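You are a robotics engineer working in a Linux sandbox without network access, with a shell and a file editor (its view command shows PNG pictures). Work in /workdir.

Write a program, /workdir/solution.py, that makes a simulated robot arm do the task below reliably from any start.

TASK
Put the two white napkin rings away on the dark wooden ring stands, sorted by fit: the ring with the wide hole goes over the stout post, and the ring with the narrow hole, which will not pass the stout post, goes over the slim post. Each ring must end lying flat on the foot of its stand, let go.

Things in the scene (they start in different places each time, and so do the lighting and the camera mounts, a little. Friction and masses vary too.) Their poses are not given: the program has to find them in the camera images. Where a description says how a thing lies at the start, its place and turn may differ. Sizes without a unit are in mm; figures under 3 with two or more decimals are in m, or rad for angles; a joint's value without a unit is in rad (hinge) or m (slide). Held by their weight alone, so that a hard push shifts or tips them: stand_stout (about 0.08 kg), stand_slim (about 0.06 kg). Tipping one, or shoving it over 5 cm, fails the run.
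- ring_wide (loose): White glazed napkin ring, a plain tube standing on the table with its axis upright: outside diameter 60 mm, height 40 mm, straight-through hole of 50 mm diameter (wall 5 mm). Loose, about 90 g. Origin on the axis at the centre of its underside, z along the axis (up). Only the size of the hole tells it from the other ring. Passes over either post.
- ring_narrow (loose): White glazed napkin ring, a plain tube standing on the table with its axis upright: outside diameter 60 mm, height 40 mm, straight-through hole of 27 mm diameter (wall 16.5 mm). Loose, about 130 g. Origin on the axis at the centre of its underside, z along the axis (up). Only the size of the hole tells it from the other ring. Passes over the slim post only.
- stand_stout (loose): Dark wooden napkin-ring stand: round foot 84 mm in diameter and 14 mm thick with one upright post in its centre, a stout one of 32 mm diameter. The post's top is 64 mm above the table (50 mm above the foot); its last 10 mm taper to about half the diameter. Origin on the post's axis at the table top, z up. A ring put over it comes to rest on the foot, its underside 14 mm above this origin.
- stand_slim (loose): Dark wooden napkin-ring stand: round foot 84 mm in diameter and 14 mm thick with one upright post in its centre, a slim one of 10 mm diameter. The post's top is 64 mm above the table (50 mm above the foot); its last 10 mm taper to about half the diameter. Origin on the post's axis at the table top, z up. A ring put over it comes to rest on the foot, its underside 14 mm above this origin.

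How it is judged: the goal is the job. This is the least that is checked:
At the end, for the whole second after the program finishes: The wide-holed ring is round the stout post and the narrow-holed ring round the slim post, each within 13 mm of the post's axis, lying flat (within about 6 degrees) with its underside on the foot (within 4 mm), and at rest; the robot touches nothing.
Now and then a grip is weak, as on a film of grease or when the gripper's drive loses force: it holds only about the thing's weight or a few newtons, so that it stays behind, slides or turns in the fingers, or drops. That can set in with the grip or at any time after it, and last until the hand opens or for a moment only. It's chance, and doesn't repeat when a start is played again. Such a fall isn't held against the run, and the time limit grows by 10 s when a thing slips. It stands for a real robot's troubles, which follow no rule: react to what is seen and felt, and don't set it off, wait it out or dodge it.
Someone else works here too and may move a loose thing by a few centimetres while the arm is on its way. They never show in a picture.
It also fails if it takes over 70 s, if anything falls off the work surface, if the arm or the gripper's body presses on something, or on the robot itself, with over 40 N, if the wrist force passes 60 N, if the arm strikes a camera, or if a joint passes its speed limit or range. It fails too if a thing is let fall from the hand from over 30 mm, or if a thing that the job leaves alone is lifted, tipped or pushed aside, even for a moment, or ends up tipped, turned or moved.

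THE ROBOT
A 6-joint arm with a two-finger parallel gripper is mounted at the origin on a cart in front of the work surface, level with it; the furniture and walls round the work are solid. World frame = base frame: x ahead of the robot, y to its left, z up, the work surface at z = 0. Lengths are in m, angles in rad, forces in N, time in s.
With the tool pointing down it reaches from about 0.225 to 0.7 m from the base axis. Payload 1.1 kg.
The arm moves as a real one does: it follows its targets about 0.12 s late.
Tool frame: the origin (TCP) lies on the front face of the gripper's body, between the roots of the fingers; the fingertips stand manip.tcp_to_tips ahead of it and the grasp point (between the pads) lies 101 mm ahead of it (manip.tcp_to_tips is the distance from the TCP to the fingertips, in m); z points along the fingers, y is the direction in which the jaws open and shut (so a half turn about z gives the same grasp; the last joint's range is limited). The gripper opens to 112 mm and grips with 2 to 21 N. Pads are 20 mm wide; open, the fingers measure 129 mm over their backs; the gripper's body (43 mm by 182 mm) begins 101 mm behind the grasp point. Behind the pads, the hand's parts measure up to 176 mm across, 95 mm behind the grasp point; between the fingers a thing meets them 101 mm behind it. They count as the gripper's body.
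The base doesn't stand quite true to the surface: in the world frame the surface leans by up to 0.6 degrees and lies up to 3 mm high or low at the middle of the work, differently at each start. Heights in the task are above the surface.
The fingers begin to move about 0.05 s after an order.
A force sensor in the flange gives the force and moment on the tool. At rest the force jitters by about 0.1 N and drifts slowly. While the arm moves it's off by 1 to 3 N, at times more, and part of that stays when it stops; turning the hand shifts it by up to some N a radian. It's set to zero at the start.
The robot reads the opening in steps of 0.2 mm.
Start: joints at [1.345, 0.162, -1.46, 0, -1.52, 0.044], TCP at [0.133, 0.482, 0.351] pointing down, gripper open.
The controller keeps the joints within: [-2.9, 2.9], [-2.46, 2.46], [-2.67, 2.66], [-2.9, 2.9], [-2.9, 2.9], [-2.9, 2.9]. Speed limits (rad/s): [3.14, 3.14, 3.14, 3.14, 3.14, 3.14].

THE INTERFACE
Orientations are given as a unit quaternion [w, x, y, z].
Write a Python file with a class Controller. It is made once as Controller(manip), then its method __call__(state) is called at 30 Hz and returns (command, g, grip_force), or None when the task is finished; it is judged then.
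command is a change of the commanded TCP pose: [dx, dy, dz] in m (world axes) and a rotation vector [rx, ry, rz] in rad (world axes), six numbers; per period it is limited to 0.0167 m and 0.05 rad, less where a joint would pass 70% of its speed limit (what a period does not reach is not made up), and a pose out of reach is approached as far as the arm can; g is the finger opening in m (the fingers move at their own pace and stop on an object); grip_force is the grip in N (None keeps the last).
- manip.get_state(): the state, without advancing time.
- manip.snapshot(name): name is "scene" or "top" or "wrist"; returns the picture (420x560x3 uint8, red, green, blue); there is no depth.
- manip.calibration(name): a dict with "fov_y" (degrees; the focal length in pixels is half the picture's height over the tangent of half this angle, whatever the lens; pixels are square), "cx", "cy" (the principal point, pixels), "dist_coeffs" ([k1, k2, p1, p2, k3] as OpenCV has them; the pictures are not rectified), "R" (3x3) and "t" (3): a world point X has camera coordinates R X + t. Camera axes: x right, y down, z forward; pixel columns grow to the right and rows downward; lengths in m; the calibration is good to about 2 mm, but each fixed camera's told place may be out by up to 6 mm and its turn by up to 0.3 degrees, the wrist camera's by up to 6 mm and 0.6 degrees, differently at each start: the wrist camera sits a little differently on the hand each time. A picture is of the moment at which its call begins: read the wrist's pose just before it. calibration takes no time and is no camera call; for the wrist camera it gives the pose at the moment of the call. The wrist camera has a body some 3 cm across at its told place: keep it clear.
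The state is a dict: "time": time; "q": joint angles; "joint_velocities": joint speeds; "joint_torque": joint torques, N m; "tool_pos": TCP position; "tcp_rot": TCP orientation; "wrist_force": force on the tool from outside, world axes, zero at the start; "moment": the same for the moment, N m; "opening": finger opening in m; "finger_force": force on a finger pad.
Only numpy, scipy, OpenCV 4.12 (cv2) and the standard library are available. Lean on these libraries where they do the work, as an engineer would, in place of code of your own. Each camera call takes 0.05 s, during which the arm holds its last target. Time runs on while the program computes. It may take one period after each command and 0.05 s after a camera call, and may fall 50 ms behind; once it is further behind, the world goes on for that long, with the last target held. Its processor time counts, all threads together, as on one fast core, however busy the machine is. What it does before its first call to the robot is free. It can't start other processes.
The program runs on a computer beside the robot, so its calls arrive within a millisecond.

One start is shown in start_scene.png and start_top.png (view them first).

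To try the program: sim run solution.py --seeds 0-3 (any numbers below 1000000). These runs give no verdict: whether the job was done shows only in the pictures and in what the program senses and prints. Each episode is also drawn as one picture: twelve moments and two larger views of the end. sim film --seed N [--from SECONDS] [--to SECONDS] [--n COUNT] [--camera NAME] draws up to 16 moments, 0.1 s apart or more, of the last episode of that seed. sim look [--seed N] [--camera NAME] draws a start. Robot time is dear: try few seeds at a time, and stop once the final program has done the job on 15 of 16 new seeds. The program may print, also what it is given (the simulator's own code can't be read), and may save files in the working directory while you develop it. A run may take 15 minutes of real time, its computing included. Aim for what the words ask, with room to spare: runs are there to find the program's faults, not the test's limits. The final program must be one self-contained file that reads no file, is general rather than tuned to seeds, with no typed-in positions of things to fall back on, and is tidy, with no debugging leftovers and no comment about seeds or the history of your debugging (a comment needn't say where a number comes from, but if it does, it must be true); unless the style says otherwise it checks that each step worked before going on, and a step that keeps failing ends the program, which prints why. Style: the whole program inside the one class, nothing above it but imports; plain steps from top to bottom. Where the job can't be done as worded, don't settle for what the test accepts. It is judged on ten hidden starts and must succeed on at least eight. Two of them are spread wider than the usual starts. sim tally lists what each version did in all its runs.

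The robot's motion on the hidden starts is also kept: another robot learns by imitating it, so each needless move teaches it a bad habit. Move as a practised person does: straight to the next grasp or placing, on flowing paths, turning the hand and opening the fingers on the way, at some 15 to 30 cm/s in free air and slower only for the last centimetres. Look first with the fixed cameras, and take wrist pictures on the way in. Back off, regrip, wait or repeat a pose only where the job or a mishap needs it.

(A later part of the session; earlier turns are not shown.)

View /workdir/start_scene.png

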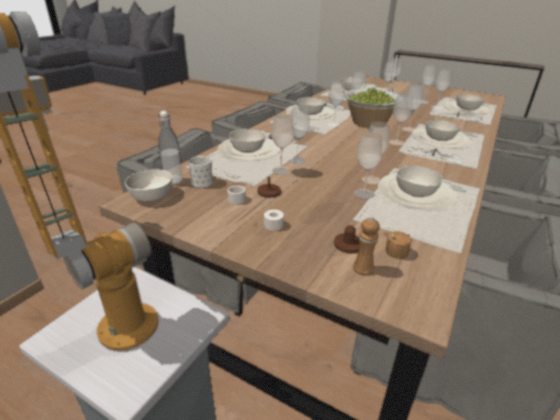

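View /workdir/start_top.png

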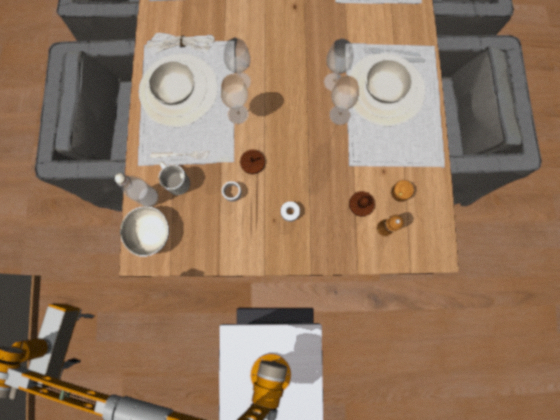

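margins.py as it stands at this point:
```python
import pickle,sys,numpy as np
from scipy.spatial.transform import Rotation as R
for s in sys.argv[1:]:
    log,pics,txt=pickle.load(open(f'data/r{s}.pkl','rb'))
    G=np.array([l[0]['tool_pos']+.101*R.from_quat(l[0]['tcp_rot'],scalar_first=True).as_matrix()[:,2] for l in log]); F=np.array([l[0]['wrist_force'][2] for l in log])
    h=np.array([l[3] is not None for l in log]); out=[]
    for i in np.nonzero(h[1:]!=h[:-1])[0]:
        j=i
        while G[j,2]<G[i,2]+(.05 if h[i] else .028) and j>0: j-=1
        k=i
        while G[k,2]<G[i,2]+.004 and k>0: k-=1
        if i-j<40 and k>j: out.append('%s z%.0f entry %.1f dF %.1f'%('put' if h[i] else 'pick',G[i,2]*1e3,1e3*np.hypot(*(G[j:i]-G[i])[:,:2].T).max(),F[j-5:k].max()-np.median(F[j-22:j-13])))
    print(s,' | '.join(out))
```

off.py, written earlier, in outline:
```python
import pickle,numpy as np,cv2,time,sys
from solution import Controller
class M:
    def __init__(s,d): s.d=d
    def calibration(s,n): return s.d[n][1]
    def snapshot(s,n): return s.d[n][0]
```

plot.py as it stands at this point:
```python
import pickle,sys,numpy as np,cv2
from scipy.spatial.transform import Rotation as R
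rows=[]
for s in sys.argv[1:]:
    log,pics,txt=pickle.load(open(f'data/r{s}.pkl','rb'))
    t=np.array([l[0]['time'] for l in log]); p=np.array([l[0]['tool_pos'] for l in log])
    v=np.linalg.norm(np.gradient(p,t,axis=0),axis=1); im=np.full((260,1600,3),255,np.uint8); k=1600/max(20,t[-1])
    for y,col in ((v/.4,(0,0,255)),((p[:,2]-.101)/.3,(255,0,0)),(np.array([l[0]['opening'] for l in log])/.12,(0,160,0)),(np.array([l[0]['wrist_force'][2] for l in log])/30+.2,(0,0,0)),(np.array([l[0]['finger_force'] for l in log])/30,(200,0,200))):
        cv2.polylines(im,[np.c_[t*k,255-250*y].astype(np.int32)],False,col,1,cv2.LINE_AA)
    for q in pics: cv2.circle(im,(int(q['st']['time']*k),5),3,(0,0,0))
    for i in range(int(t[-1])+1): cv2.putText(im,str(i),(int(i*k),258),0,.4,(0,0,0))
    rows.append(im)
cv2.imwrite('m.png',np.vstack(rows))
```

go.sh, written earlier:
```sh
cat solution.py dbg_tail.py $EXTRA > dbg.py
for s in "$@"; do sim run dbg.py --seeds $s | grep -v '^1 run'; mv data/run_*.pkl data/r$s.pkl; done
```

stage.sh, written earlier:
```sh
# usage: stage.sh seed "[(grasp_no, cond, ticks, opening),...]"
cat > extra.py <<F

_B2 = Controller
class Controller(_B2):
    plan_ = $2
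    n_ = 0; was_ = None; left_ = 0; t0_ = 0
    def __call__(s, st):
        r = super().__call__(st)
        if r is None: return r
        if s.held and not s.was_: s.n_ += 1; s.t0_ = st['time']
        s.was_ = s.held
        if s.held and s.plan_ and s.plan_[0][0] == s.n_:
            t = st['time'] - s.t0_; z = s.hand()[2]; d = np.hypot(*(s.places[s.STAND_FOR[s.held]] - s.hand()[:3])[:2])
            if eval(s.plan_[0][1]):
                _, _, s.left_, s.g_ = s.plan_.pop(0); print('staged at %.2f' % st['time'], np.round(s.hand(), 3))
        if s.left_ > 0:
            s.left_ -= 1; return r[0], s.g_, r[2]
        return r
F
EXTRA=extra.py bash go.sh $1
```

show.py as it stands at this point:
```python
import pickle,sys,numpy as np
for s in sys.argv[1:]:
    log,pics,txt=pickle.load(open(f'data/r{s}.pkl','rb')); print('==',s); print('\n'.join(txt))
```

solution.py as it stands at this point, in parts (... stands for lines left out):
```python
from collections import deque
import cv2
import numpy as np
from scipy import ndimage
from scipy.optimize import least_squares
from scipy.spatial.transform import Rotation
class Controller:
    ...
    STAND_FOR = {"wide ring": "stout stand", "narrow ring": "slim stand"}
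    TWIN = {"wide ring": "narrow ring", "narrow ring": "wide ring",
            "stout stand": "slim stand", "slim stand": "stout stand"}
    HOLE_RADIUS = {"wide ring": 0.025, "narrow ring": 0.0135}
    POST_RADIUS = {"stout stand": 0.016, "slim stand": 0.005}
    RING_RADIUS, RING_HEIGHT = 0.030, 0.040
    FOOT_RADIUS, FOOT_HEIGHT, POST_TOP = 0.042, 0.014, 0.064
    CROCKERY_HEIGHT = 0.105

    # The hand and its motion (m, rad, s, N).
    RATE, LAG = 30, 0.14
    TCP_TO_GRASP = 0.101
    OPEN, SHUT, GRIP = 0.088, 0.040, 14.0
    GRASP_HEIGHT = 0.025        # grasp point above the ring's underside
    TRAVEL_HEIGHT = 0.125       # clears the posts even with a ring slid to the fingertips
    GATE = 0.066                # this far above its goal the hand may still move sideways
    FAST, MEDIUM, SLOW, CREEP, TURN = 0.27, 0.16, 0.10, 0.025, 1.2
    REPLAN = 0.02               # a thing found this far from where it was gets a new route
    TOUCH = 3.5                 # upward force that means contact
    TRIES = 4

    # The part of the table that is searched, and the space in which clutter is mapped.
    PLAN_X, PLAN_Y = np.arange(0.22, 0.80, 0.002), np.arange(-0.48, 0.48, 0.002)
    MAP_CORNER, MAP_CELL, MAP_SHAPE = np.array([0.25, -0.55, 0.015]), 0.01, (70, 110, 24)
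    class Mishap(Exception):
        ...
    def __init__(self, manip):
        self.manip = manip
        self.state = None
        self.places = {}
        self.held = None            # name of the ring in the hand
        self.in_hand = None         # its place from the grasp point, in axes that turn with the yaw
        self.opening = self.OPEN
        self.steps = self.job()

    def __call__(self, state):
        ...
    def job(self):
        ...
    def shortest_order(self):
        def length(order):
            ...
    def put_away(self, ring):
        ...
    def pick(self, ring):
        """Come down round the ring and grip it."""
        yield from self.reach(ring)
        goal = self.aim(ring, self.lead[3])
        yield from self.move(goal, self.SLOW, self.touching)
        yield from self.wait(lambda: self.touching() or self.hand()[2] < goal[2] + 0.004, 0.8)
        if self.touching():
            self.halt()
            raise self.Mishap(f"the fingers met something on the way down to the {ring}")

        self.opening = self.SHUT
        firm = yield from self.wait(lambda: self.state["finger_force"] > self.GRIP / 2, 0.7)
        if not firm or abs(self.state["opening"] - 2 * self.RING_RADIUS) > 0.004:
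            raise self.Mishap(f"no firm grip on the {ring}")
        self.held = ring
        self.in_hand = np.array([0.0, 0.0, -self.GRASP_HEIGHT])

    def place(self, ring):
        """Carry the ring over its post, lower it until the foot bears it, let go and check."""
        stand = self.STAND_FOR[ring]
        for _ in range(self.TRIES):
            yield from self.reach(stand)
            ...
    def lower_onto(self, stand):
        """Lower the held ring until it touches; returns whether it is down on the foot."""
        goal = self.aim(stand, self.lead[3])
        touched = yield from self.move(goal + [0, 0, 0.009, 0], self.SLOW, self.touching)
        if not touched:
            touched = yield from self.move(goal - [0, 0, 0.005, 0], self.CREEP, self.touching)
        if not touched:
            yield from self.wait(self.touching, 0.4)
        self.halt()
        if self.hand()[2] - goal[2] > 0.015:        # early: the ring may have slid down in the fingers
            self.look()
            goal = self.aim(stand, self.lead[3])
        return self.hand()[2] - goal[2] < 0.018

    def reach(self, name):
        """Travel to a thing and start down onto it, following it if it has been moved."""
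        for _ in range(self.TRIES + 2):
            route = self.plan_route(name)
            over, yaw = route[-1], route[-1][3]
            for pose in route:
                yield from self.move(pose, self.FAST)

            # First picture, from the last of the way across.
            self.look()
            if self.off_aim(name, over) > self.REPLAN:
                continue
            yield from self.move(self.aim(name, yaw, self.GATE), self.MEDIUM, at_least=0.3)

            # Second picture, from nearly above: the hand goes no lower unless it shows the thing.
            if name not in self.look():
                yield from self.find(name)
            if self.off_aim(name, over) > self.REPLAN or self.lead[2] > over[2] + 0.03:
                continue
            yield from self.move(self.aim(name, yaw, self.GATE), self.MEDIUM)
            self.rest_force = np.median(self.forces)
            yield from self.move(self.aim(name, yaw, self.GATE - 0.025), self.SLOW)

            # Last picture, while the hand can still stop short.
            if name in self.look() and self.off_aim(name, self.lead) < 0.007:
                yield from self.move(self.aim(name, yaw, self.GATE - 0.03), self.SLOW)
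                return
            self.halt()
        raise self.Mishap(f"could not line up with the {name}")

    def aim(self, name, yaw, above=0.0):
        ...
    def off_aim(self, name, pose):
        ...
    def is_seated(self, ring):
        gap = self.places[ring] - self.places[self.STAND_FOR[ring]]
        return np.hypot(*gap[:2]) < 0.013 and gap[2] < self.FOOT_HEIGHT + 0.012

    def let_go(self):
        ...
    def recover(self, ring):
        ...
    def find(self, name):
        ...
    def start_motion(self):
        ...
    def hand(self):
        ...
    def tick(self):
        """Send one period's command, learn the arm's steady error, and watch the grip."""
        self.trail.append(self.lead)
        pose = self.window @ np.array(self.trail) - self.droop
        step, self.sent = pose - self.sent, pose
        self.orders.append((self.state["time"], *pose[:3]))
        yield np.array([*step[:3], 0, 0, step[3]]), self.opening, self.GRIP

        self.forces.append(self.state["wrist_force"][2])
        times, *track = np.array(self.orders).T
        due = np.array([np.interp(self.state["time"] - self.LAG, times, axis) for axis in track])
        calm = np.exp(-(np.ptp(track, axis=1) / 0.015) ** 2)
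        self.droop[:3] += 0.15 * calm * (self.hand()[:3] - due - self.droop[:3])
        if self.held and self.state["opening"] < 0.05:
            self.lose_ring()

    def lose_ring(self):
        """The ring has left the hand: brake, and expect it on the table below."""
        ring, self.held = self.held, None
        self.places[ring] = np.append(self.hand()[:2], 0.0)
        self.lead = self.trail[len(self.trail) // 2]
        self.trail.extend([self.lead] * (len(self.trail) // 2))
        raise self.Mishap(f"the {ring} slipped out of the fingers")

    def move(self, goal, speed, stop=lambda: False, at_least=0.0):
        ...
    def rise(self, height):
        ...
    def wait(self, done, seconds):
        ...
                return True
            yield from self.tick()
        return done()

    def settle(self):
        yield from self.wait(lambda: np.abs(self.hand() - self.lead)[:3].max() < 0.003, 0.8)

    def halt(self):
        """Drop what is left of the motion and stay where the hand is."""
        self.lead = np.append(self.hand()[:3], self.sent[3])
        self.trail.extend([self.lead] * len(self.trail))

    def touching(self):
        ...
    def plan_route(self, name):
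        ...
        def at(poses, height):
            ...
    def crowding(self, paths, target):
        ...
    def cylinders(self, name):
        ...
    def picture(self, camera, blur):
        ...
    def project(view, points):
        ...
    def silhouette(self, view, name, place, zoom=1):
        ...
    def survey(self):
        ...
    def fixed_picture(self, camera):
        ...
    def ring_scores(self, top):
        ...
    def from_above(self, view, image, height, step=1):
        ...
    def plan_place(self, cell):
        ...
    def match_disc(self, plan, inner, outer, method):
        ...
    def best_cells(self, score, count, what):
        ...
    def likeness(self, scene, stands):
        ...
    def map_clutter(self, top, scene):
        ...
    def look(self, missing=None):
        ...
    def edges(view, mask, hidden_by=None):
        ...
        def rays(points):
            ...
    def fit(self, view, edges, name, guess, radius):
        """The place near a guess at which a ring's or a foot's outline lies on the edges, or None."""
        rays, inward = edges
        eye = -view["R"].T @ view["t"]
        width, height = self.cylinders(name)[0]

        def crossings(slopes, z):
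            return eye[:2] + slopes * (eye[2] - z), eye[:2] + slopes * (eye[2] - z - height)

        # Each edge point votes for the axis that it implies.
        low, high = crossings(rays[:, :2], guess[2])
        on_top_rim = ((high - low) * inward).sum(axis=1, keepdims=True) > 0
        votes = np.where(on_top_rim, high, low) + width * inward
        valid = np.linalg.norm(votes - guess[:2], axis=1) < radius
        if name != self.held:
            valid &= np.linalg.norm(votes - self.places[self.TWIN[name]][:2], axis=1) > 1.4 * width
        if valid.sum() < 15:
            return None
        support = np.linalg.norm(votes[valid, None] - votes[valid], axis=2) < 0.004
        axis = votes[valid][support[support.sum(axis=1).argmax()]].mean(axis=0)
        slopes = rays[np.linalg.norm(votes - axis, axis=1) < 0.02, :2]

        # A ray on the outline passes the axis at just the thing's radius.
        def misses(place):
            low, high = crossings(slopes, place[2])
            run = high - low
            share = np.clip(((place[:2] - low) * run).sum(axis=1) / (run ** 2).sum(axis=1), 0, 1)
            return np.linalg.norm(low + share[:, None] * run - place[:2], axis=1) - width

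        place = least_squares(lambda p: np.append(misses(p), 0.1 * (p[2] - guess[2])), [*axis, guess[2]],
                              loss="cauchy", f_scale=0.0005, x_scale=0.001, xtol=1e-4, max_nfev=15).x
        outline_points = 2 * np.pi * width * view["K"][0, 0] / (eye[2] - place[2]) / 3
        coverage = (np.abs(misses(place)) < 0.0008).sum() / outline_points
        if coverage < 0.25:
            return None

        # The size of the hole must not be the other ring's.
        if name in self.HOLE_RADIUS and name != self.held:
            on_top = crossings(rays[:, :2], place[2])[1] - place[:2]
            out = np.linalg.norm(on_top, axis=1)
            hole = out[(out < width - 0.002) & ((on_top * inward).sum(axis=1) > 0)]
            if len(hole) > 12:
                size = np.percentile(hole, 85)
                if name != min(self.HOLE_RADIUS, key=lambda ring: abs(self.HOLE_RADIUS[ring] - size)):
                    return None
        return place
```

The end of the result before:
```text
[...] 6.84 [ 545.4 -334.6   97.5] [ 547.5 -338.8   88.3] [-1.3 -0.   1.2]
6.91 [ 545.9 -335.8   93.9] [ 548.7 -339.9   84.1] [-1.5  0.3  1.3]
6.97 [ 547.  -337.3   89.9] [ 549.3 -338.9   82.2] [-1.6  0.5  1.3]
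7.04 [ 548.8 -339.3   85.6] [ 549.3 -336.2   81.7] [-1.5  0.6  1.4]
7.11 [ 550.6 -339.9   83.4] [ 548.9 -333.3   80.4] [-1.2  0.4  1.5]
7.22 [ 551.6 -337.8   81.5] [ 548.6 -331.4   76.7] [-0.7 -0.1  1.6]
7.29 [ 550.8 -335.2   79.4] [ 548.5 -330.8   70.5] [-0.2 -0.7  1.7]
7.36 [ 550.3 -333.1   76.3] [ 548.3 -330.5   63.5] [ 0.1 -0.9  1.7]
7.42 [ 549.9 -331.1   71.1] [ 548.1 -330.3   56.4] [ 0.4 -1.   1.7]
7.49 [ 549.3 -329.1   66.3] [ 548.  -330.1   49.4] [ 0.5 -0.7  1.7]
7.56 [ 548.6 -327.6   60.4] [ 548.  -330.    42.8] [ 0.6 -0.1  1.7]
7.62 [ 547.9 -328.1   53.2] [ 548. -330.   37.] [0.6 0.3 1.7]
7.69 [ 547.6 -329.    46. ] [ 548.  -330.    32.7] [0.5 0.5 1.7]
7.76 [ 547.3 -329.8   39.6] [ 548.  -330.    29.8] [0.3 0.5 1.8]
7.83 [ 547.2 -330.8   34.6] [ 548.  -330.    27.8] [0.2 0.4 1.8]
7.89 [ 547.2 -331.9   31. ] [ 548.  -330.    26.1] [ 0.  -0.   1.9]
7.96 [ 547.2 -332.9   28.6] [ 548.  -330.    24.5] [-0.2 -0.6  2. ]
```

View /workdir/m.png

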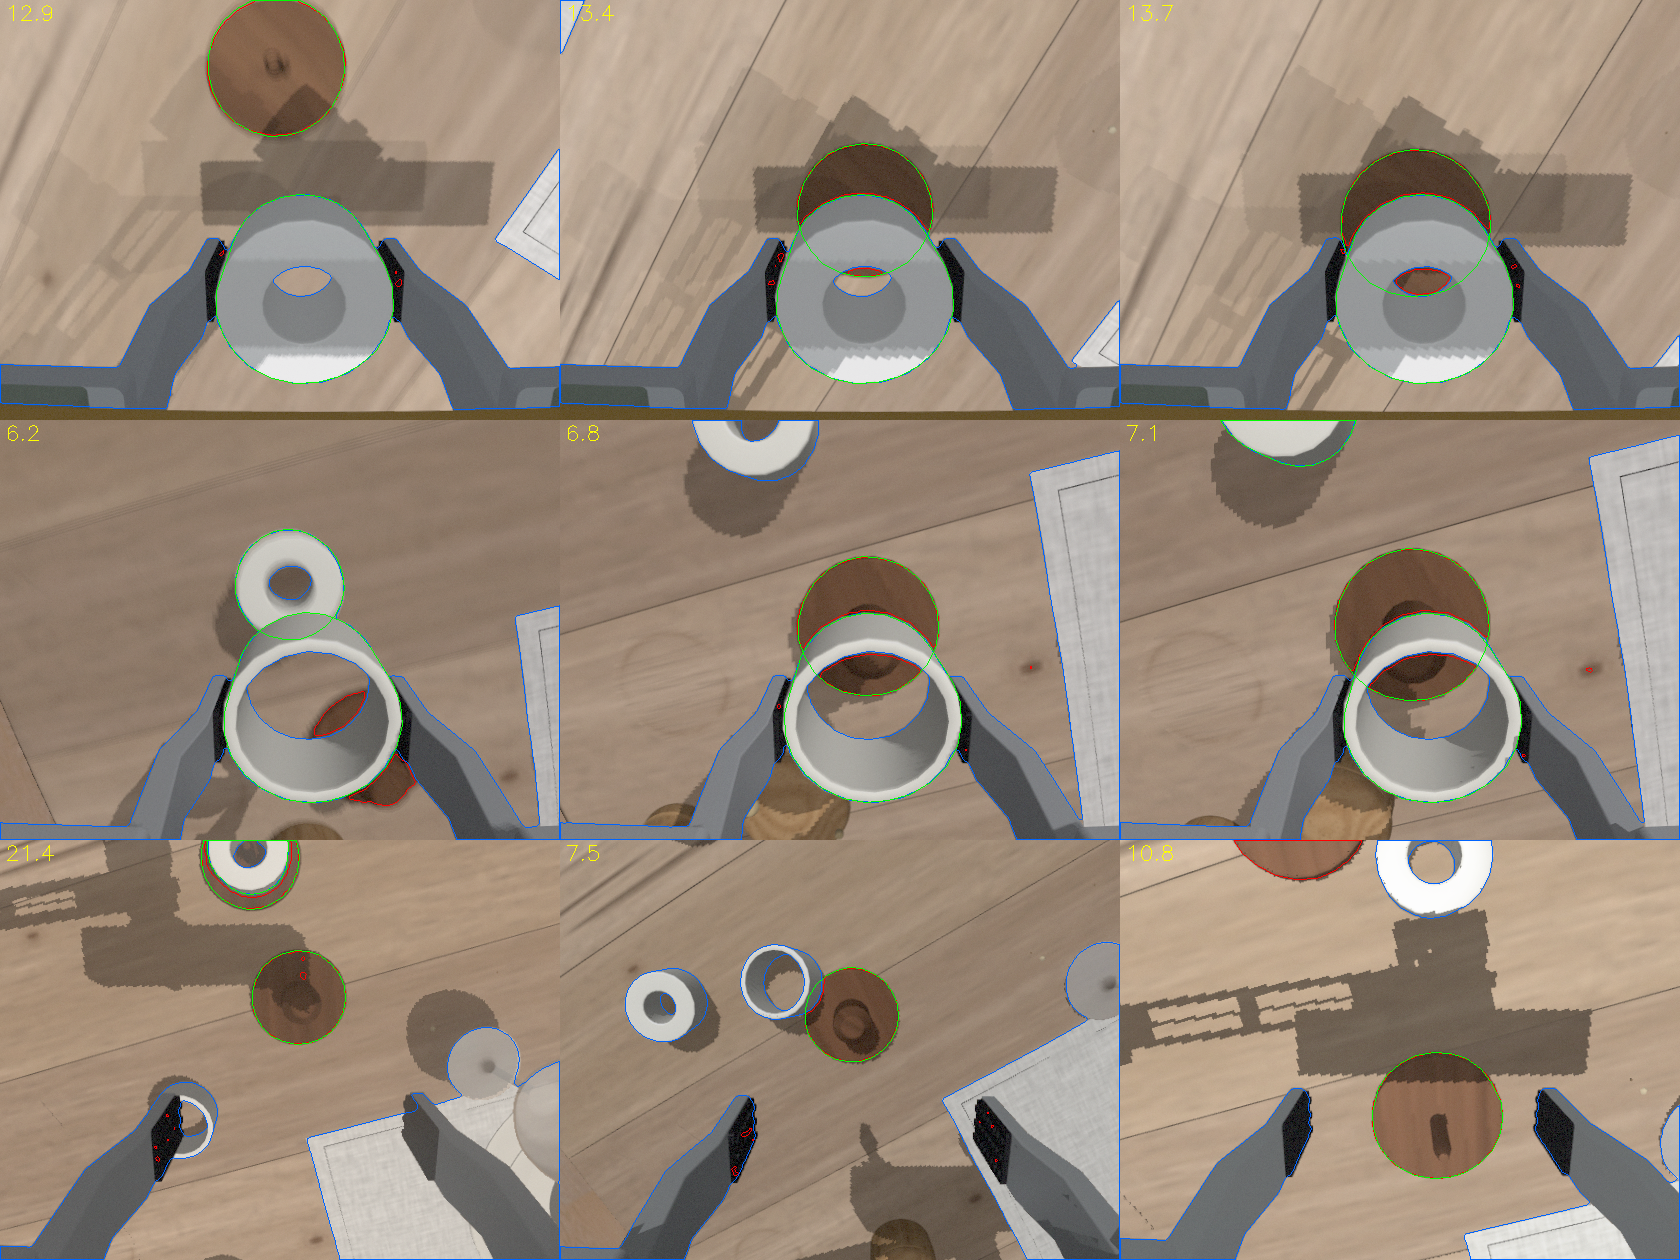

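```bash
cd /workdir; python3 - <<'E'
s=open('solution.py').read()
def rep(a,b):
    global s
    assert s.count(a)==1,(s.count(a),a)
    s=s.replace(a,b)
rep("+= 0.15 * calm","+= 0.04 * calm")
rep("GATE = 0.066","GATE = 0.068")
rep('''                yield from self.move(self.aim(name, yaw, self.GATE - 0.03), self.SLOW)
                return
''','''                self.shift((self.aim(name, yaw) - self.lead) * [1, 1, 0, 0])
                return
''')
rep('''    def halt(self):''','''    def shift(self, offset):
        """Move the whole motion over by a few millimetres, without the running mean's delay."""
        self.lead = self.lead + offset
        self.trail.extend([pose + offset for pose in self.trail])

    def halt(self):''')
rep("if coverage < 0.25:","if coverage < 0.3:")
open('solution.py','w').write(s)
E
bash go.sh 47 11 13 34 | grep -v drawn; python3 margins.py 47 11 13 34
```

```text
seed 47: ran (16.06 s, 0.23 s of it while the program computed)
  peaks (forces smoothed over 0.04 s; joint_speed as a share of its limit): {'wrist_N': 3.7, 'joint_speed': 0.24}
  printed:
    Both rings lie on their stands.
seed 11: ran (15.64 s, 0.17 s of it while the program computed)
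  peaks (forces smoothed over 0.04 s; joint_speed as a share of its limit): {'wrist_N': 2.96, 'joint_speed': 0.21}
  printed:
    Both rings lie on their stands.
seed 13: ran (17.92 s, 0.16 s of it while the program computed)
  peaks (forces smoothed over 0.04 s; joint_speed as a share of its limit): {'wrist_N': 4.76, 'joint_speed': 0.35}; upsets: ['ring_wide was moved 32 mm at 2.0 s']
  printed:
    4.6 s: the narrow ring slipped out of the fingers.
    Both rings lie on their stands.
seed 34: ran (15.61 s, 0.31 s of it while the program computed)
  peaks (forces smoothed over 0.04 s; joint_speed as a share of its limit): {'wrist_N': 3.48, 'joint_speed': 0.43}
  printed:
    Both rings lie on their stands.
47 pick z15 entry 0.5 dF 0.2 | put z29 entry 4.7 dF 0.9 | pick z15 entry 0.5 dF 0.7 | put z28 entry 5.0 dF 1.7
11 pick z15 entry 0.6 dF 0.3 | put z32 entry 3.3 dF 1.4 | pick z16 entry 2.4 dF 0.5 | put z30 entry 3.9 dF 1.0
13 pick z28 entry 1.0 dF 0.5 | pick z26 entry 0.9 dF 1.0 | put z40 entry 2.2 dF 0.8 | pick z25 entry 0.4 dF -0.2 | put z38 entry 0.6 dF 1.4
34 pick z19 entry 1.9 dF -0.2 | put z33 entry 0.8 dF 1.1 | pick z17 entry 2.4 dF 0.6 | put z31 entry 0.8 dF 1.7
```

```bash
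cd /workdir; python3 show.py 47 | grep -v narrow | sed -n 8,50p; python3 - <<'E'
import pickle,numpy as np
from scipy.spatial.transform import Rotation as R
np.set_printoptions(precision=1,suppress=True)
for s,a,b in ((47,12.9,14.5),(47,5.3,6.9),(13,3.8,5.2)):
    log=pickle.load(open(f'data/r{s}.pkl','rb'))[0]; print()
    for l in log[::2]:
        if a<l[0]['time']<b: print(round(l[0]['time'],2),1e3*(l[0]['tool_pos']+.101*R.from_quat(l[0]['tcp_rot'],scalar_first=True).as_matrix()[:,2]),1e3*(l[1]+l[2])[:3],1e3*l[2][:3],round(l[0]['opening'],4),round(l[0]['finger_force'],1))
E
```

```text
2.33 look 4 hand [ 372.3  236.9   95.6 1299.4] in_hand None cpu 19
3.44 route stout stand [[0.368, 0.236, 0.125, 1.301], [0.483, 0.279, 0.125, 1.17], [0.58, 0.204, 0.125, 1.04]] cpu 7
4.78    wide ring [513.  257.9  99.7]
4.78    stout stand [585.6 191.3 -26.6]
4.78 look 5 hand [ 512.5  258.2  123.5 1138.1] in_hand [ -0.1  -0.6 -23.8] cpu 30
5.12    wide ring [570.7 212.4  95.9]
5.12    stout stand [579.9 196.  -18.3]
5.12 look 6 hand [ 570.3  212.9  119.9 1058.2] in_hand [ -0.2  -0.6 -24. ] cpu 20
5.51    wide ring [583.8 195.1  63.7]
5.51    stout stand [577.3 199.6 -14.7]
5.51 look 7 hand [ 583.4  195.6   87.6 1038.2] in_hand [ -0.2  -0.6 -24. ] cpu 18
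6.39 halt [ 578.2  199.9   28.9 1036.2] F 4.2
6.89    wide ring [579.4 199.7   7.8]
6.89    stout stand [578.  200.1  -9.8]
6.89 look 8 hand [ 576.2  198.7   43.8 1037.9] in_hand None cpu 37
8.88 look 9 hand [ 583.7 -230.4  125.8  602.8] in_hand None cpu 22
9.22 look 10 hand [ 586.6 -302.5  121.5  530.3] in_hand None cpu 25
9.51 look 11 hand [ 586.2 -319.6   99.5  514. ] in_hand None cpu 23
10.62 route slim stand [[0.584, -0.318, 0.125, 0.516], [0.579, -0.176, 0.125, 0.516], [0.684, -0.08, 0.125, 0.516]] cpu 10
12.09    slim stand [686.7 -82.3 -18.6]
12.09 look 12 hand [ 620.3 -133.3  125.4  522.1] in_hand [ -0.8  -0.6 -23.3] cpu 33
12.44    slim stand [684.3 -84.4 -14.3]
12.44 look 13 hand [674.9 -87.1 121.4 522.6] in_hand [ -0.8  -0.6 -23.4] cpu 27
12.76    slim stand [683.3 -86.  -12. ]
12.76 look 14 hand [688.  -79.8  97.2 521.4] in_hand [ -0.8  -0.6 -23.3] cpu 30
13.74 halt [684.4 -84.9  28.3 516.1] F 3.7
14.24    slim stand [683.  -85.   -9.5]
14.24 look 15 hand [681.  -83.8  41.  515.9] in_hand None cpu 27

12.91 [685.7 -83.6  85.6] [683.7 -85.   73.3] [1.4 1.4 0.7] 0.0605 14.0
12.97 [684.6 -85.6  81.2] [683.7 -85.1  66.5] [1.5 1.4 0.7] 0.0605 14.0
13.04 [683.4 -87.6  75. ] [683.7 -85.1  59.9] [1.5 1.3 0.7] 0.0605 14.0
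13.11 [682.4 -89.6  68. ] [683.7 -85.1  53.4] [1.4 1.  0.7] 0.0605 14.0
13.18 [682.6 -89.1  61. ] [683.7 -85.1  47.1] [1.3 0.7 0.7] 0.0605 14.0
13.24 [682.8 -88.2  54.3] [683.7 -85.1  41.4] [1.2 0.4 0.7] 0.0605 14.0
13.31 [683.  -87.5  47.9] [683.7 -85.1  36.7] [1.2 0.3 0.7] 0.0605 14.0
13.38 [683.1 -86.9  42.1] [683.7 -85.1  33.4] [1.1 0.1 0.7] 0.0605 14.0
13.44 [683.2 -86.5  37.2] [683.7 -85.1  31.1] [1.1 0.  0.7] 0.0605 14.0
13.51 [683.3 -86.2  33.5] [683.7 -85.1  29.4] [ 1.  -0.1  0.7] 0.0605 14.0
13.57 [683.5 -85.8  31.1] [683.7 -85.1  27.7] [ 1.  -0.1  0.7] 0.0605 14.0
13.64 [683.8 -85.2  29.3] [683.7 -85.1  26.1] [ 1.  -0.1  0.7] 0.0605 14.0
13.71 [684.1 -84.9  28.4] [683.7 -85.1  24.4] [ 1.  -0.1  0.7] 0.0605 14.0
13.78 [684.8 -84.8  28.3] [684.4 -84.9  28.3] [ 1.1 -0.1  0.8] 0.0605 14.0
13.84 [685.3 -84.7  27.8] [684.4 -84.9  28.3] [ 1.2 -0.1  1. ] 0.0634 0.0
13.91 [685.1 -84.4  27.4] [684.4 -84.9  28.7] [ 1.3 -0.1  0.9] 0.0707 0.0
13.97 [684.5 -84.2  27.4] [684.4 -84.9  31. ] [ 1.3 -0.   0.9] 0.0792 0.0
14.04 [683.8 -84.2  27.4] [684.4 -84.9  37.4] [1.3 0.  0.8] 0.0858 0.0
14.11 [682.9 -84.   27.6] [684.4 -84.9  48.6] [1.2 0.1 0.7] 0.0875 0.0
14.18 [681.6 -83.9  30.9] [684.4 -84.9  63.8] [1.  0.2 0.7] 0.088 0.0
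14.24 [681.  -83.8  41. ] [684.4 -84.9  81. ] [0.7 0.2 0.7] 0.088 0.0
14.36 [684.4 -84.2  64.9] [684.4 -84.9  97.5] [0.7 0.3 0.7] 0.088 0.0
14.43 [685.2 -84.2  75.8] [684.4 -84.9 110.9] [0.8 0.3 0.7] 0.088 0.0
14.49 [683.7 -84.1  90. ] [684.4 -84.9 119.7] [0.8 0.4 0.7] 0.088 0.0

5.31 [581.  199.6 106. ] [582.9 195.   89. ] [ 0.1 -0.  -0.7] 0.0605 14.0
5.38 [584.4 198.6  99.9] [582.  194.9  84.7] [ 0.1  0.1 -0.7] 0.0605 14.0
5.44 [585.6 196.7  93.2] [580.8 195.6  81.4] [ 0.3  0.2 -0.7] 0.0605 14.0
5.51 [583.4 195.6  87.6] [577.3 199.8  77.5] [ 0.4  0.2 -0.7] 0.0605 14.0
5.62 [581.  195.7  81.6] [576.9 200.1  72. ] [ 0.5  0.1 -0.6] 0.0605 14.0
5.69 [580.  197.5  78.6] [576.9 200.1  65.7] [ 0.7 -0.1 -0.6] 0.0605 14.0
5.76 [578.2 200.3  74.3] [576.9 200.1  59.2] [ 0.8 -0.1 -0.6] 0.0605 14.0
5.83 [576.9 203.1  68.3] [576.9 200.1  52.5] [ 0.8  0.1 -0.6] 0.0605 14.0
5.89 [576.7 202.9  61.7] [576.9 200.1  45.9] [ 0.8  0.3 -0.6] 0.0605 14.0
5.96 [576.8 201.8  54.9] [576.9 200.1  39.8] [ 0.8  0.4 -0.6] 0.0605 14.0
6.03 [577.  200.8  48.1] [576.9 200.1  34.9] [ 0.8  0.5 -0.6] 0.0605 14.0
6.09 [577.2 199.7  41.9] [576.9 200.1  31.4] [ 0.8  0.5 -0.6] 0.0605 14.0
6.16 [577.3 199.1  36.7] [576.9 200.1  29. ] [ 0.8  0.4 -0.5] 0.0605 14.0
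6.22 [577.2 199.4  32.8] [576.9 200.1  27.3] [ 0.8  0.3 -0.5] 0.0605 14.0
6.29 [577.3 199.6  30.3] [576.9 200.1  25.6] [ 0.9  0.3 -0.5] 0.0605 14.0
6.36 [577.6 199.6  29. ] [576.9 200.1  24. ] [ 0.9  0.3 -0.4] 0.0605 14.0
6.42 [578.4 199.9  28.9] [578.2 199.9  28.9] [ 1.   0.2 -0.3] 0.0605 14.0
6.49 [578.8 200.1  28.1] [578.2 199.9  28.9] [ 1.2  0.2 -0. ] 0.0634 0.0
6.56 [578.4 199.9  27.9] [578.2 199.9  29.3] [ 1.2  0.3 -0.1] 0.0707 0.0
6.62 [577.6 199.5  27.7] [578.2 199.9  31.6] [ 1.1  0.2 -0.2] 0.0795 0.0
6.69 [576.7 199.1  28. ] [578.2 199.9  37.9] [ 1.1  0.2 -0.2] 0.0858 0.0
6.76 [576.  198.7  28.8] [578.2 199.9  49.1] [ 0.9  0.1 -0.3] 0.0875 0.0
6.83 [575.7 198.4  33.4] [578.2 199.9  64.2] [ 0.7  0.  -0.3] 0.088 0.0
6.89 [576.2 198.7  43.8] [578.2 199.8  81.3] [ 0.6 -0.1 -0.3] 0.088 0.0

3.81 [403.9 199.1  27.7] [403.  199.7  41.1] [ 1.3 -0.9  1.3] 0.0588 14.0
3.88 [402.5 198.3  29.4] [403.  199.7  54.7] [ 1.3 -1.   1.3] 0.0588 14.0
3.94 [398.9 196.3  36.2] [403.  199.7  71.5] [ 1.1 -1.2  1.3] 0.0588 14.0
4.01 [398.9 196.3  48.1] [403.2 199.4  88.9] [ 0.8 -1.4  1.3] 0.0588 14.0
4.08 [400.1 197.   63.9] [404.9 197.8 104.4] [ 0.6 -1.6  1.3] 0.0588 14.0
4.14 [401.7 197.6  80.8] [409.5 193.3 115.8] [ 0.4 -1.8  1.3] 0.0588 14.0
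4.21 [404.1 196.7  96.5] [417.5 185.4 122.3] [ 0.4 -1.8  1.3] 0.0588 14.0
4.28 [408.1 192.9 108.8] [428.4 174.6 124.6] [ 0.4 -1.9  1.3] 0.0588 14.0
4.34 [415.4 186.2 116.8] [440.7 162.5 125. ] [ 0.4 -1.9  1.3] 0.0588 14.0
4.41 [425.6 176.7 121.8] [453.3 150.1 125. ] [ 0.4 -1.9  1.3] 0.0583 13.0
4.47 [437.1 165.4 123.5] [465.9 137.7 125. ] [ 0.4 -1.9  1.2] 0.0583 13.0
4.54 [449.1 153.2 123.8] [478.5 125.3 125. ] [ 0.4 -1.9  1.1] 0.0556 0.0
4.61 [462.1 141.  124.6] [487.6 116.3 125. ] [ 0.4 -1.9  1.1] 0.044 0.0
4.67 [476.7 127.6 124.9] [481.6 122.2 125. ] [ 0.4 -1.9  1.1] 0.0457 0.0
4.74 [485.2 116.5 125.3] [478.7 125.  125. ] [ 0.4 -1.9  1.1] 0.053 0.0
4.81 [482.5 121.  124.9] [478.5 125.3 125. ] [ 0.4 -1.9  1.1] 0.0617 0.0
4.92 [479.3 126.8 125.4] [478.2 125.1 125. ] [ 0.4 -1.8  1.1] 0.077 0.0
4.99 [479.3 127.  125.5] [476.8 123.8 125. ] [ 0.5 -1.8  1.1] 0.0848 0.0
5.11 [478.6 127.  125.5] [473.3 120.5 124.9] [ 0.5 -1.6  1.2] 0.0877 0.0
5.17 [477.9 126.3 125.4] [467.9 115.6 123.9] [ 0.7 -1.4  1.2] 0.088 0.0
```

```bash
cd /workdir; python3 - <<'E'
s=open('solution.py').read()
def rep(a,b):
    global s
    assert s.count(a)==1,(s.count(a),a)
    s=s.replace(a,b)
def between(a,b,new):
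    global s
    i=s.index(a); j=s.index(b,i); s=s[:i]+new+s[j:]
rep('''        self.opening = self.OPEN
        self.steps''','''        self.level = None           # the table's height as the wrist camera measures it
        self.opening = self.OPEN
        self.steps''')
rep('''-self.GRASP_HEIGHT])

''','''-self.GRASP_HEIGHT])
        if self.level is None:
            self.level = self.places[ring][2]
            for stand in self.POST_RADIUS:
                self.places[stand][2] = self.level

''')
rep("goal - [0, 0, 0.005, 0]","goal - [0, 0, 0.007, 0]")
rep("self.FOOT_HEIGHT + 0.012","self.FOOT_HEIGHT + 0.015")
rep('''            route = self.plan_route(name)
            over, yaw = route[-1], route[-1][3]
            for pose in route:
                yield from self.move(pose, self.FAST)
''','''            up, via, over = self.plan_route(name)
            yaw = over[3]
            near = over + (via - over) * 0.045 / max(np.linalg.norm((via - over)[:3]), 0.045)
            for pose in up, via, near:
                yield from self.move(pose, self.FAST)
            yield from self.move(over, self.MEDIUM)
''')
rep("self.MEDIUM, at_least=0.3)","self.MEDIUM, at_least=0.25)")
between("        pose = self.window @","        yield np.array","""        step = self.window @ np.array(self.trail) - self.droop - self.sent
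        step /= max(1, np.linalg.norm(step[:3]) / 0.016, abs(step[3]) / 0.048)      # the limits of a period
        self.sent = self.sent + step
        self.orders.append((self.state["time"], *self.sent[:3]))
""")
rep('''        self.lead = self.trail[len(self.trail) // 2]
        self.trail.extend([self.lead] * (len(self.trail) // 2))
''','''        self.lead = self.sent + self.droop
        self.trail.extend([self.lead] * len(self.trail))
''')
between("        # A ray on the outline","        if coverage < 0.3",'''        # A ray on the outline passes the axis at just the thing's radius. The outline's size tells
        # a ring's height. A stand stays on the table, and its size takes up the blur of motion.
        def unpack(values):
            if name in self.HOLE_RADIUS:
                return guess + values, width
            return guess + values * [1, 1, 0], width + values[2] / 6

        def misses(values):
            place, size = unpack(values)
            low, high = crossings(slopes, place[2])
            run = high - low
            share = np.clip(((place[:2] - low) * run).sum(axis=1) / (run ** 2).sum(axis=1), 0, 1)
            return np.linalg.norm(low + share[:, None] * run - place[:2], axis=1) - size

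        values = least_squares(lambda v: np.append(misses(v), 0.1 * v[2]), [*(axis - guess[:2]), 0.0],
                               loss="cauchy", f_scale=0.0005, x_scale=0.001, ftol=1e-4, max_nfev=15).x
        place, size = unpack(values)
        outline_points = 2 * np.pi * width * view["K"][0, 0] / (eye[2] - place[2]) / 3
        coverage = (np.abs(misses(values)) < 0.0008).sum() / outline_points
''')
rep("if coverage < 0.3:","if coverage < 0.3 or abs(size - width) > 0.005:")
open('solution.py','w').write(s)
E
python3 - <<'E'
import sys; sys.path.insert(0,'.')
from off import *
np.set_printoptions(precision=1)
for sd in (47,11,29,20,41,0,25,2):
    log,pics,txt=pickle.load(open(f'data/r{sd}.pkl','rb')); lev=None; out=[]
    for i,p in enumerate(pics):
        if p['n']!='wrist' or not p['held']: continue
        if lev is None: lev=pics[i-1]['after'][p['held']][2]
        c=Controller(M({'wrist':(p['im'],p['cal']),'st':p['st']})); c.state=p['st']; c.start_motion(); c.places={k:v.copy() for k,v in p['places'].items()}; c.held=p['held']; c.in_hand=p['in_hand']
        st=c.STAND_FOR[c.held]; c.places[st][2]=lev
        try: seen=c.look()
        except c.Mishap: continue
        print(sd,i,st,c.places[st]*1e3 if st in seen else None,'was',p['after'].get(st,np.zeros(3))*1e3, c.in_hand*1e3-p['in_hand']*1e3)
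E
```

```text
47 5 stout stand [582.8 198.8  -9.4] was [585.6 191.3 -26.6] [-0.1 -0.6  1.2]
47 6 stout stand [580.5 198.5  -9.4] was [579.9 196.  -18.3] [-0.1  0.  -0.2]
47 7 stout stand [578.1 200.9  -9.4] was [577.3 199.6 -14.7] [ 0.1 -0.   0.1]
47 12 slim stand [686.4 -82.7  -9.4] was [686.7 -82.3 -18.6] [-0.8 -0.6  1.7]
47 13 slim stand [685.1 -83.8  -9.4] was [684.3 -84.4 -14.3] [-0. -0. -0.]
47 14 slim stand [683.9 -85.5  -9.4] was [683.3 -86.  -12. ] [0. 0. 0.]
11 5 stout stand None was [0. 0. 0.] [ 0.9 -3.3  1.6]
11 6 stout stand [ 552.2 -333.8   -9.7] was [ 552.3 -335.5  -14.9] [-0.6 -0.1 -1.1]
11 7 stout stand [ 552.2 -331.3   -9.7] was [ 552.2 -332.   -12. ] [0.1 0.1 0.1]
11 12 slim stand [616.7 -26.4  -9.7] was [617.1 -26.3 -12.7] [-0.1 -3.3  1. ]
11 13 slim stand [616.5 -28.4  -9.7] was [616.5 -28.7 -11. ] [-0. -0. -0.]
11 14 slim stand [616.1 -30.   -9.7] was [616.1 -30.1  -9.8] [-0.1  0.  -0.2]
29 5 stout stand None was [ 542.  -165.7   -1. ] [-0.1 -1.9  3.3]
29 6 stout stand [ 540.1 -163.5   -4.6] was [ 540.  -163.9   -5.8] [ 0.  -0.   0.1]
29 7 stout stand [ 540.2 -160.5   -4.6] was [ 540.4 -160.    -2.5] [0.2 0.1 0.1]
29 12 slim stand [571.3 124.6  -4.6] was [571.4 124.9  -7. ] [-1.  -1.8  2.4]
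29 13 slim stand [571.1 121.1  -4.6] was [571.  120.9  -5.9] [0.2 0.  0.2]
29 14 slim stand [570.7 119.5  -4.6] was [570.7 119.3  -5.3] [-0.  -0.   0.1]
20 5 slim stand None was [0. 0. 0.] [ 0.4 -1.5  0.9]
20 6 slim stand [ 615.7 -189.5   -1.3] was [ 615.6 -191.1   -6.2] [0.1 0.  0.1]
20 7 slim stand [ 614.8 -188.5   -1.3] was [ 614.7 -188.9   -2.9] [-0.   0.  -0.1]
20 12 stout stand [567.  190.8  -1.3] was [566.6 191.3  -6. ] [-0.6 -1.5  0.5]
20 13 stout stand [567.4 190.4  -1.3] was [566.5 189.5  -6.7] [0.4 0.  0.7]
20 14 stout stand [567.5 190.   -1.3] was [566.7 188.9  -6.2] [0.  0.  0.1]
41 5 stout stand [ 697.5 -101.4    0.5] was [ 697.9 -102.2   -1.1] [ 0.3 -1.4  1.5]
41 6 stout stand [696.3 -99.2   0.5] was [696.3 -99.4   0.1] [-0. -0.  0.]
41 7 stout stand [695.6 -98.5   0.5] was [695.6 -98.6   0.1] [0.1 0.  0.1]
41 12 slim stand [686.   51.5   0.5] was [686.1  51.6  -2.4] [ 0.3 -1.4  2.4]
41 13 slim stand [685.8  50.8   0.5] was [685.6  50.4  -1.7] [-0.   0.  -0.1]
41 14 slim stand [685.3  50.4   0.5] was [685.2  50.2  -0.5] [ 0.  -0.   0.1]
0 5 stout stand [610.7 103.6   2.8] was [612.4 101.3  -4.7] [ 1.1 -2.9  0. ]
0 6 stout stand [609.7 103.1   2.8] was [609.4 101.8  -2.7] [ 0.1 -0.   0.1]
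0 7 stout stand [609.3 102.8   2.8] was [608.8 101.8  -1.5] [ 0.  -0.   0.1]
0 13 slim stand [701.6 -46.9   2.8] was [702.2 -47.1  -2.2] [ 0.9 -3.2  1.3]
0 14 slim stand [702.2 -47.3   2.8] was [701.8 -48.2  -2.2] [0. 0. 0.]
0 15 slim stand [702.3 -47.9   2.8] was [701.9 -48.8  -0.8] [-0.  0. -0.]
25 5 stout stand [573.8  63.4  -3. ] was [575.1  61.8  -8.2] [0.3 2.6 0.8]
25 6 stout stand [573.  63.  -3.] was [572.9  62.2  -6.1] [ 0.2 -0.   0.1]
25 7 stout stand [573.   62.8  -3. ] was [572.8  62.2  -5.4] [0.1 0.  0.1]
25 13 stout stand [573.3  62.2  -3. ] was [573.2  62.   -3.4] [0.1 2.6 1. ]
25 14 stout stand [573.   62.9  -3. ] was [572.9  62.2  -5.8] [ 0.1 -0.   0.1]
25 15 stout stand [573.   62.8  -3. ] was [572.8  62.2  -5.5] [0.2 0.  0.1]
25 21 slim stand [ 537.4 -271.7   -3. ] was [ 538.  -272.    -5.6] [-0.9  2.5  1.6]
25 22 slim stand [ 536.9 -272.6   -3. ] was [ 536.9 -273.    -4.5] [-0.   0.1  0.1]
25 23 slim stand [ 536.8 -273.    -3. ] was [ 536.7 -273.4   -4.8] [-0.1 -0.  -0. ]
2 5 stout stand [ 628.  -153.4   -3.8] was [ 628.3 -156.9  -10.5] [ 0.2 -2.4  2.1]
2 11 stout stand [ 629.4 -156.5   -3.8] was [ 630.2 -159.3   -9.5] [-4.3 -1.1  0.4]
2 12 stout stand [ 629.9 -155.5   -3.8] was [ 630.1 -156.6   -8. ] [-0.3 -0.  -0.3]
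2 13 stout stand [ 629.7 -154.7   -3.8] was [ 629.7 -155.7   -7.5] [0.  0.  0.1]
2 18 slim stand [613.7  82.8  -3.8] was [614.1  82.8  -5.6] [-0.3 -2.3  0.4]
2 19 slim stand [613.1  82.5  -3.8] was [613.3  82.1  -6.1] [-0. -0. -0.]
```

```bash
cd /workdir; bash go.sh 47 | grep -v drawn
bash stage.sh 4 "[(1,'d<0.12 and t>.7',7,.063),(3,'d<0.09 and t>.7',7,.063)]"
cat > extra2.py <<'E'

_B2 = Controller
class Controller(_B2):
    bias = True; blind = 2; drop = 7
    def aim(s, name, yaw, above=0.0):
        return super().aim(name, yaw, above) + ([0.02, 0, 0, 0] if s.held == 'narrow ring' and s.bias else 0)
    def lower_onto(s, stand):
        r = yield from super().lower_onto(stand)
        if s.held == 'narrow ring': s.bias = False
        return r
    def look(s, missing=None):
        if missing and s.blind: s.blind -= 1; return set()
        return super().look(missing)
    def __call__(s, st):
        r = super().__call__(st)
        if r and s.drop and (s.drop < 7 or s.held == 'wide ring' and s.hand()[2] > .11):
            s.drop -= 1; return r[0], .063, r[2]
        return r
E
EXTRA=extra2.py bash go.sh 5;  python3 margins.py 47 4 5; python3 plot.py 47 4 5
```

View /workdir/m.png

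```text
seed 47: ran (16.51 s, 0.11 s of it while the program computed)
  peaks (forces smoothed over 0.04 s; joint_speed as a share of its limit): {'wrist_N': 3.73, 'joint_speed': 0.24}
  printed:
    Both rings lie on their stands.
seed 4: ran (19.27 s, 0.2 s of it while the program computed)
  peaks (forces smoothed over 0.04 s; joint_speed as a share of its limit): {'wrist_N': 4.07, 'joint_speed': 0.35}
  printed:
    4.5 s: the wide ring slipped out of the fingers.
    Both rings lie on their stands.
seed 4 drawn, picture: /workdir/pics/film_30_4.png
seed 5: ran (26.67 s, 0.57 s of it while the program computed)
  peaks (forces smoothed over 0.04 s; joint_speed as a share of its limit): {'wrist_N': 14.29, 'joint_speed': 0.25}
  printed:
    6.7 s: the narrow ring was stopped above the foot.
    12.8 s: the wide ring slipped out of the fingers.
    Both rings lie on their stands.
seed 5 drawn, picture: /workdir/pics/film_31_5.png
47 pick z15 entry 0.4 dF 0.4 | put z29 entry 1.2 dF 0.7 | pick z15 entry 0.6 dF 0.5 | put z28 entry 3.7 dF 1.3
4 pick z20 entry 1.2 dF 0.5 | pick z20 entry 1.0 dF 0.1 | put z33 entry 2.1 dF 1.2 | pick z19 entry 0.5 dF 0.6 | put z32 entry 0.9 dF 0.7
5 pick z21 entry 2.1 dF 0.3 | put z33 entry 0.9 dF 0.5 | pick z18 entry 1.0 dF 0.2 | pick z17 entry 2.1 dF 0.2 | put z33 entry 0.3 dF 1.0
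```

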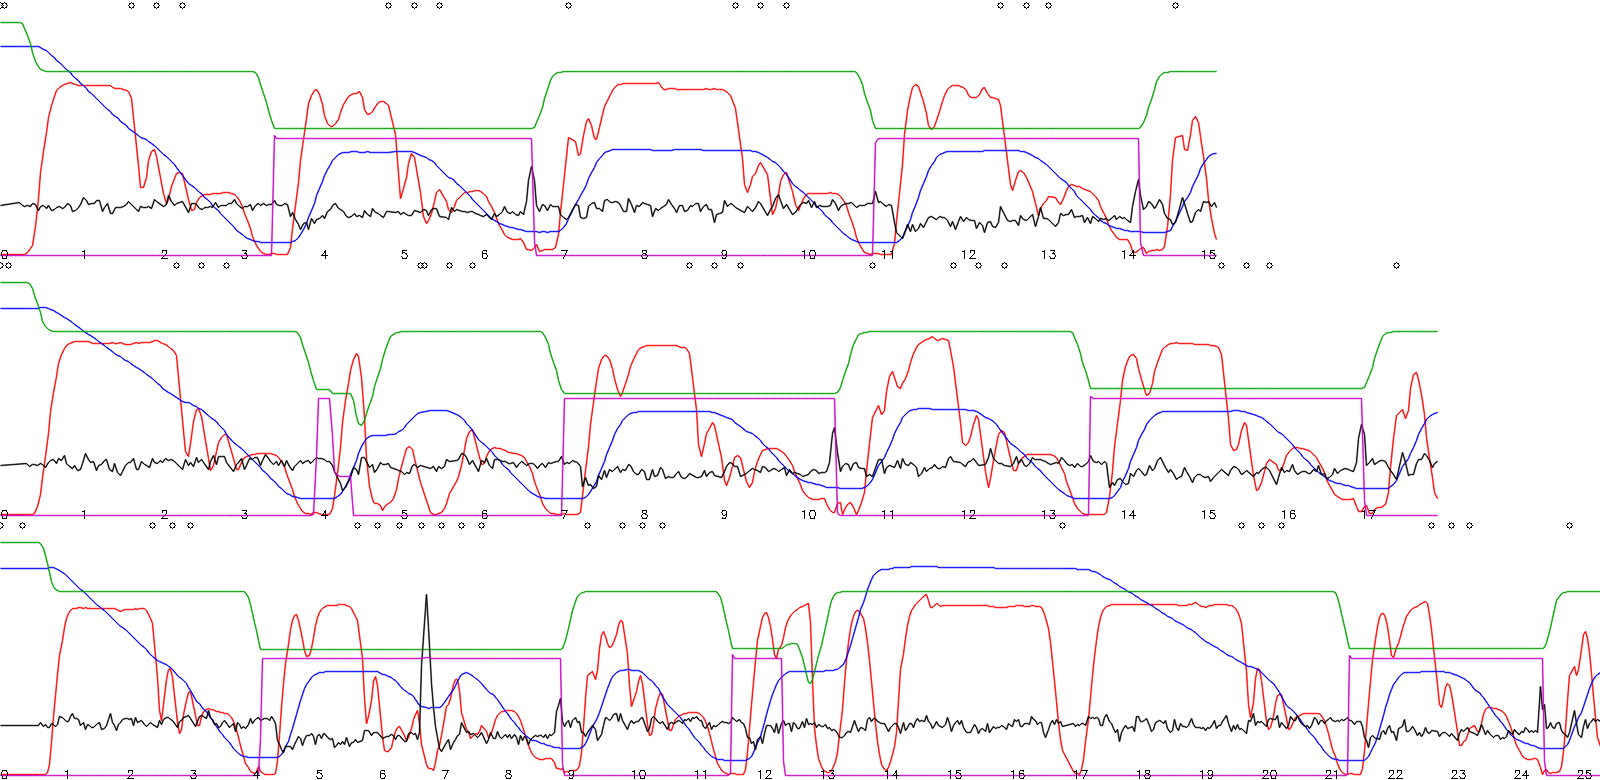

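```bash
cd /workdir; sed -i 's/2 \* self.RING_RADIUS) > 0.004/2 * self.RING_RADIUS) > 0.006/' solution.py
bash stage.sh 6 "[(1,'d<0.10 and t>.8',7,.063),(2,'d<0.05 and t>.7',7,.063),(3,'d<0.08 and t>.7',7,.063)]"
bash stage.sh 7 "[(1,'d<0.07 and t>.7',7,.063),(3,'d<0.09 and t>.7',7,.063)]"
bash stage.sh 8 "[(1,'d<0.09 and t>.7',7,.063),(3,'d<0.04 and t>.7',7,.063)]"
```

```text
seed 6: ran (25.25 s, 0.33 s of it while the program computed)
  peaks (forces smoothed over 0.04 s; joint_speed as a share of its limit): {'wrist_N': 2.11, 'joint_speed': 0.22}
  printed:
    staged at 5.53 [ 0.519 -0.127  0.124  1.307]
    6.1 s: the wide ring slipped out of the fingers.
    staged at 9.42 [ 0.552 -0.187  0.124  1.301]
    9.9 s: the wide ring slipped out of the fingers.
    staged at 15.22 [ 0.556 -0.16   0.125  1.302]
    15.7 s: the wide ring slipped out of the fingers.
    23.6 s: the top camera does not show the wide ring upright.
    Giving up: the top camera does not show the wide ring upright.
seed 6 drawn, picture: /workdir/pics/film_32_6.png
seed 7: stopped at 13.20 s: the arm or the gripper's body pressed on something with over 40 N (gripper body/arm wrist3 on wine_glass_03_c15) (13.2 s, 0.24 s of it while the program computed)
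  peaks (forces smoothed over 0.04 s; joint_speed as a share of its limit): {'wrist_N': 56.51, 'joint_speed': 0.68}
  printed:
    staged at 5.79 [ 0.614 -0.067  0.125  1.307]
    6.3 s: the narrow ring slipped out of the fingers.
    13.1 s: the fingers met something on the way down to the narrow ring.
seed 7 drawn, picture: /workdir/pics/film_33_7.png
seed 8: ran (24.85 s, 0.12 s of it while the program computed)
  peaks (forces smoothed over 0.04 s; joint_speed as a share of its limit): {'wrist_N': 4.73, 'joint_speed': 0.19}; upsets: ['ring_wide was moved 16 mm at 1.7 s']
  printed:
    staged at 4.90 [0.527 0.092 0.124 1.306]
    5.4 s: the wide ring slipped out of the fingers.
    staged at 16.37 [ 0.551 -0.141  0.124  1.309]
    16.9 s: the narrow ring slipped out of the fingers.
    Both rings lie on their stands.
seed 8 drawn, picture: /workdir/pics/film_34_8.png
mv: cannot stat 'data/run_*.pkl': No such file or directory
```

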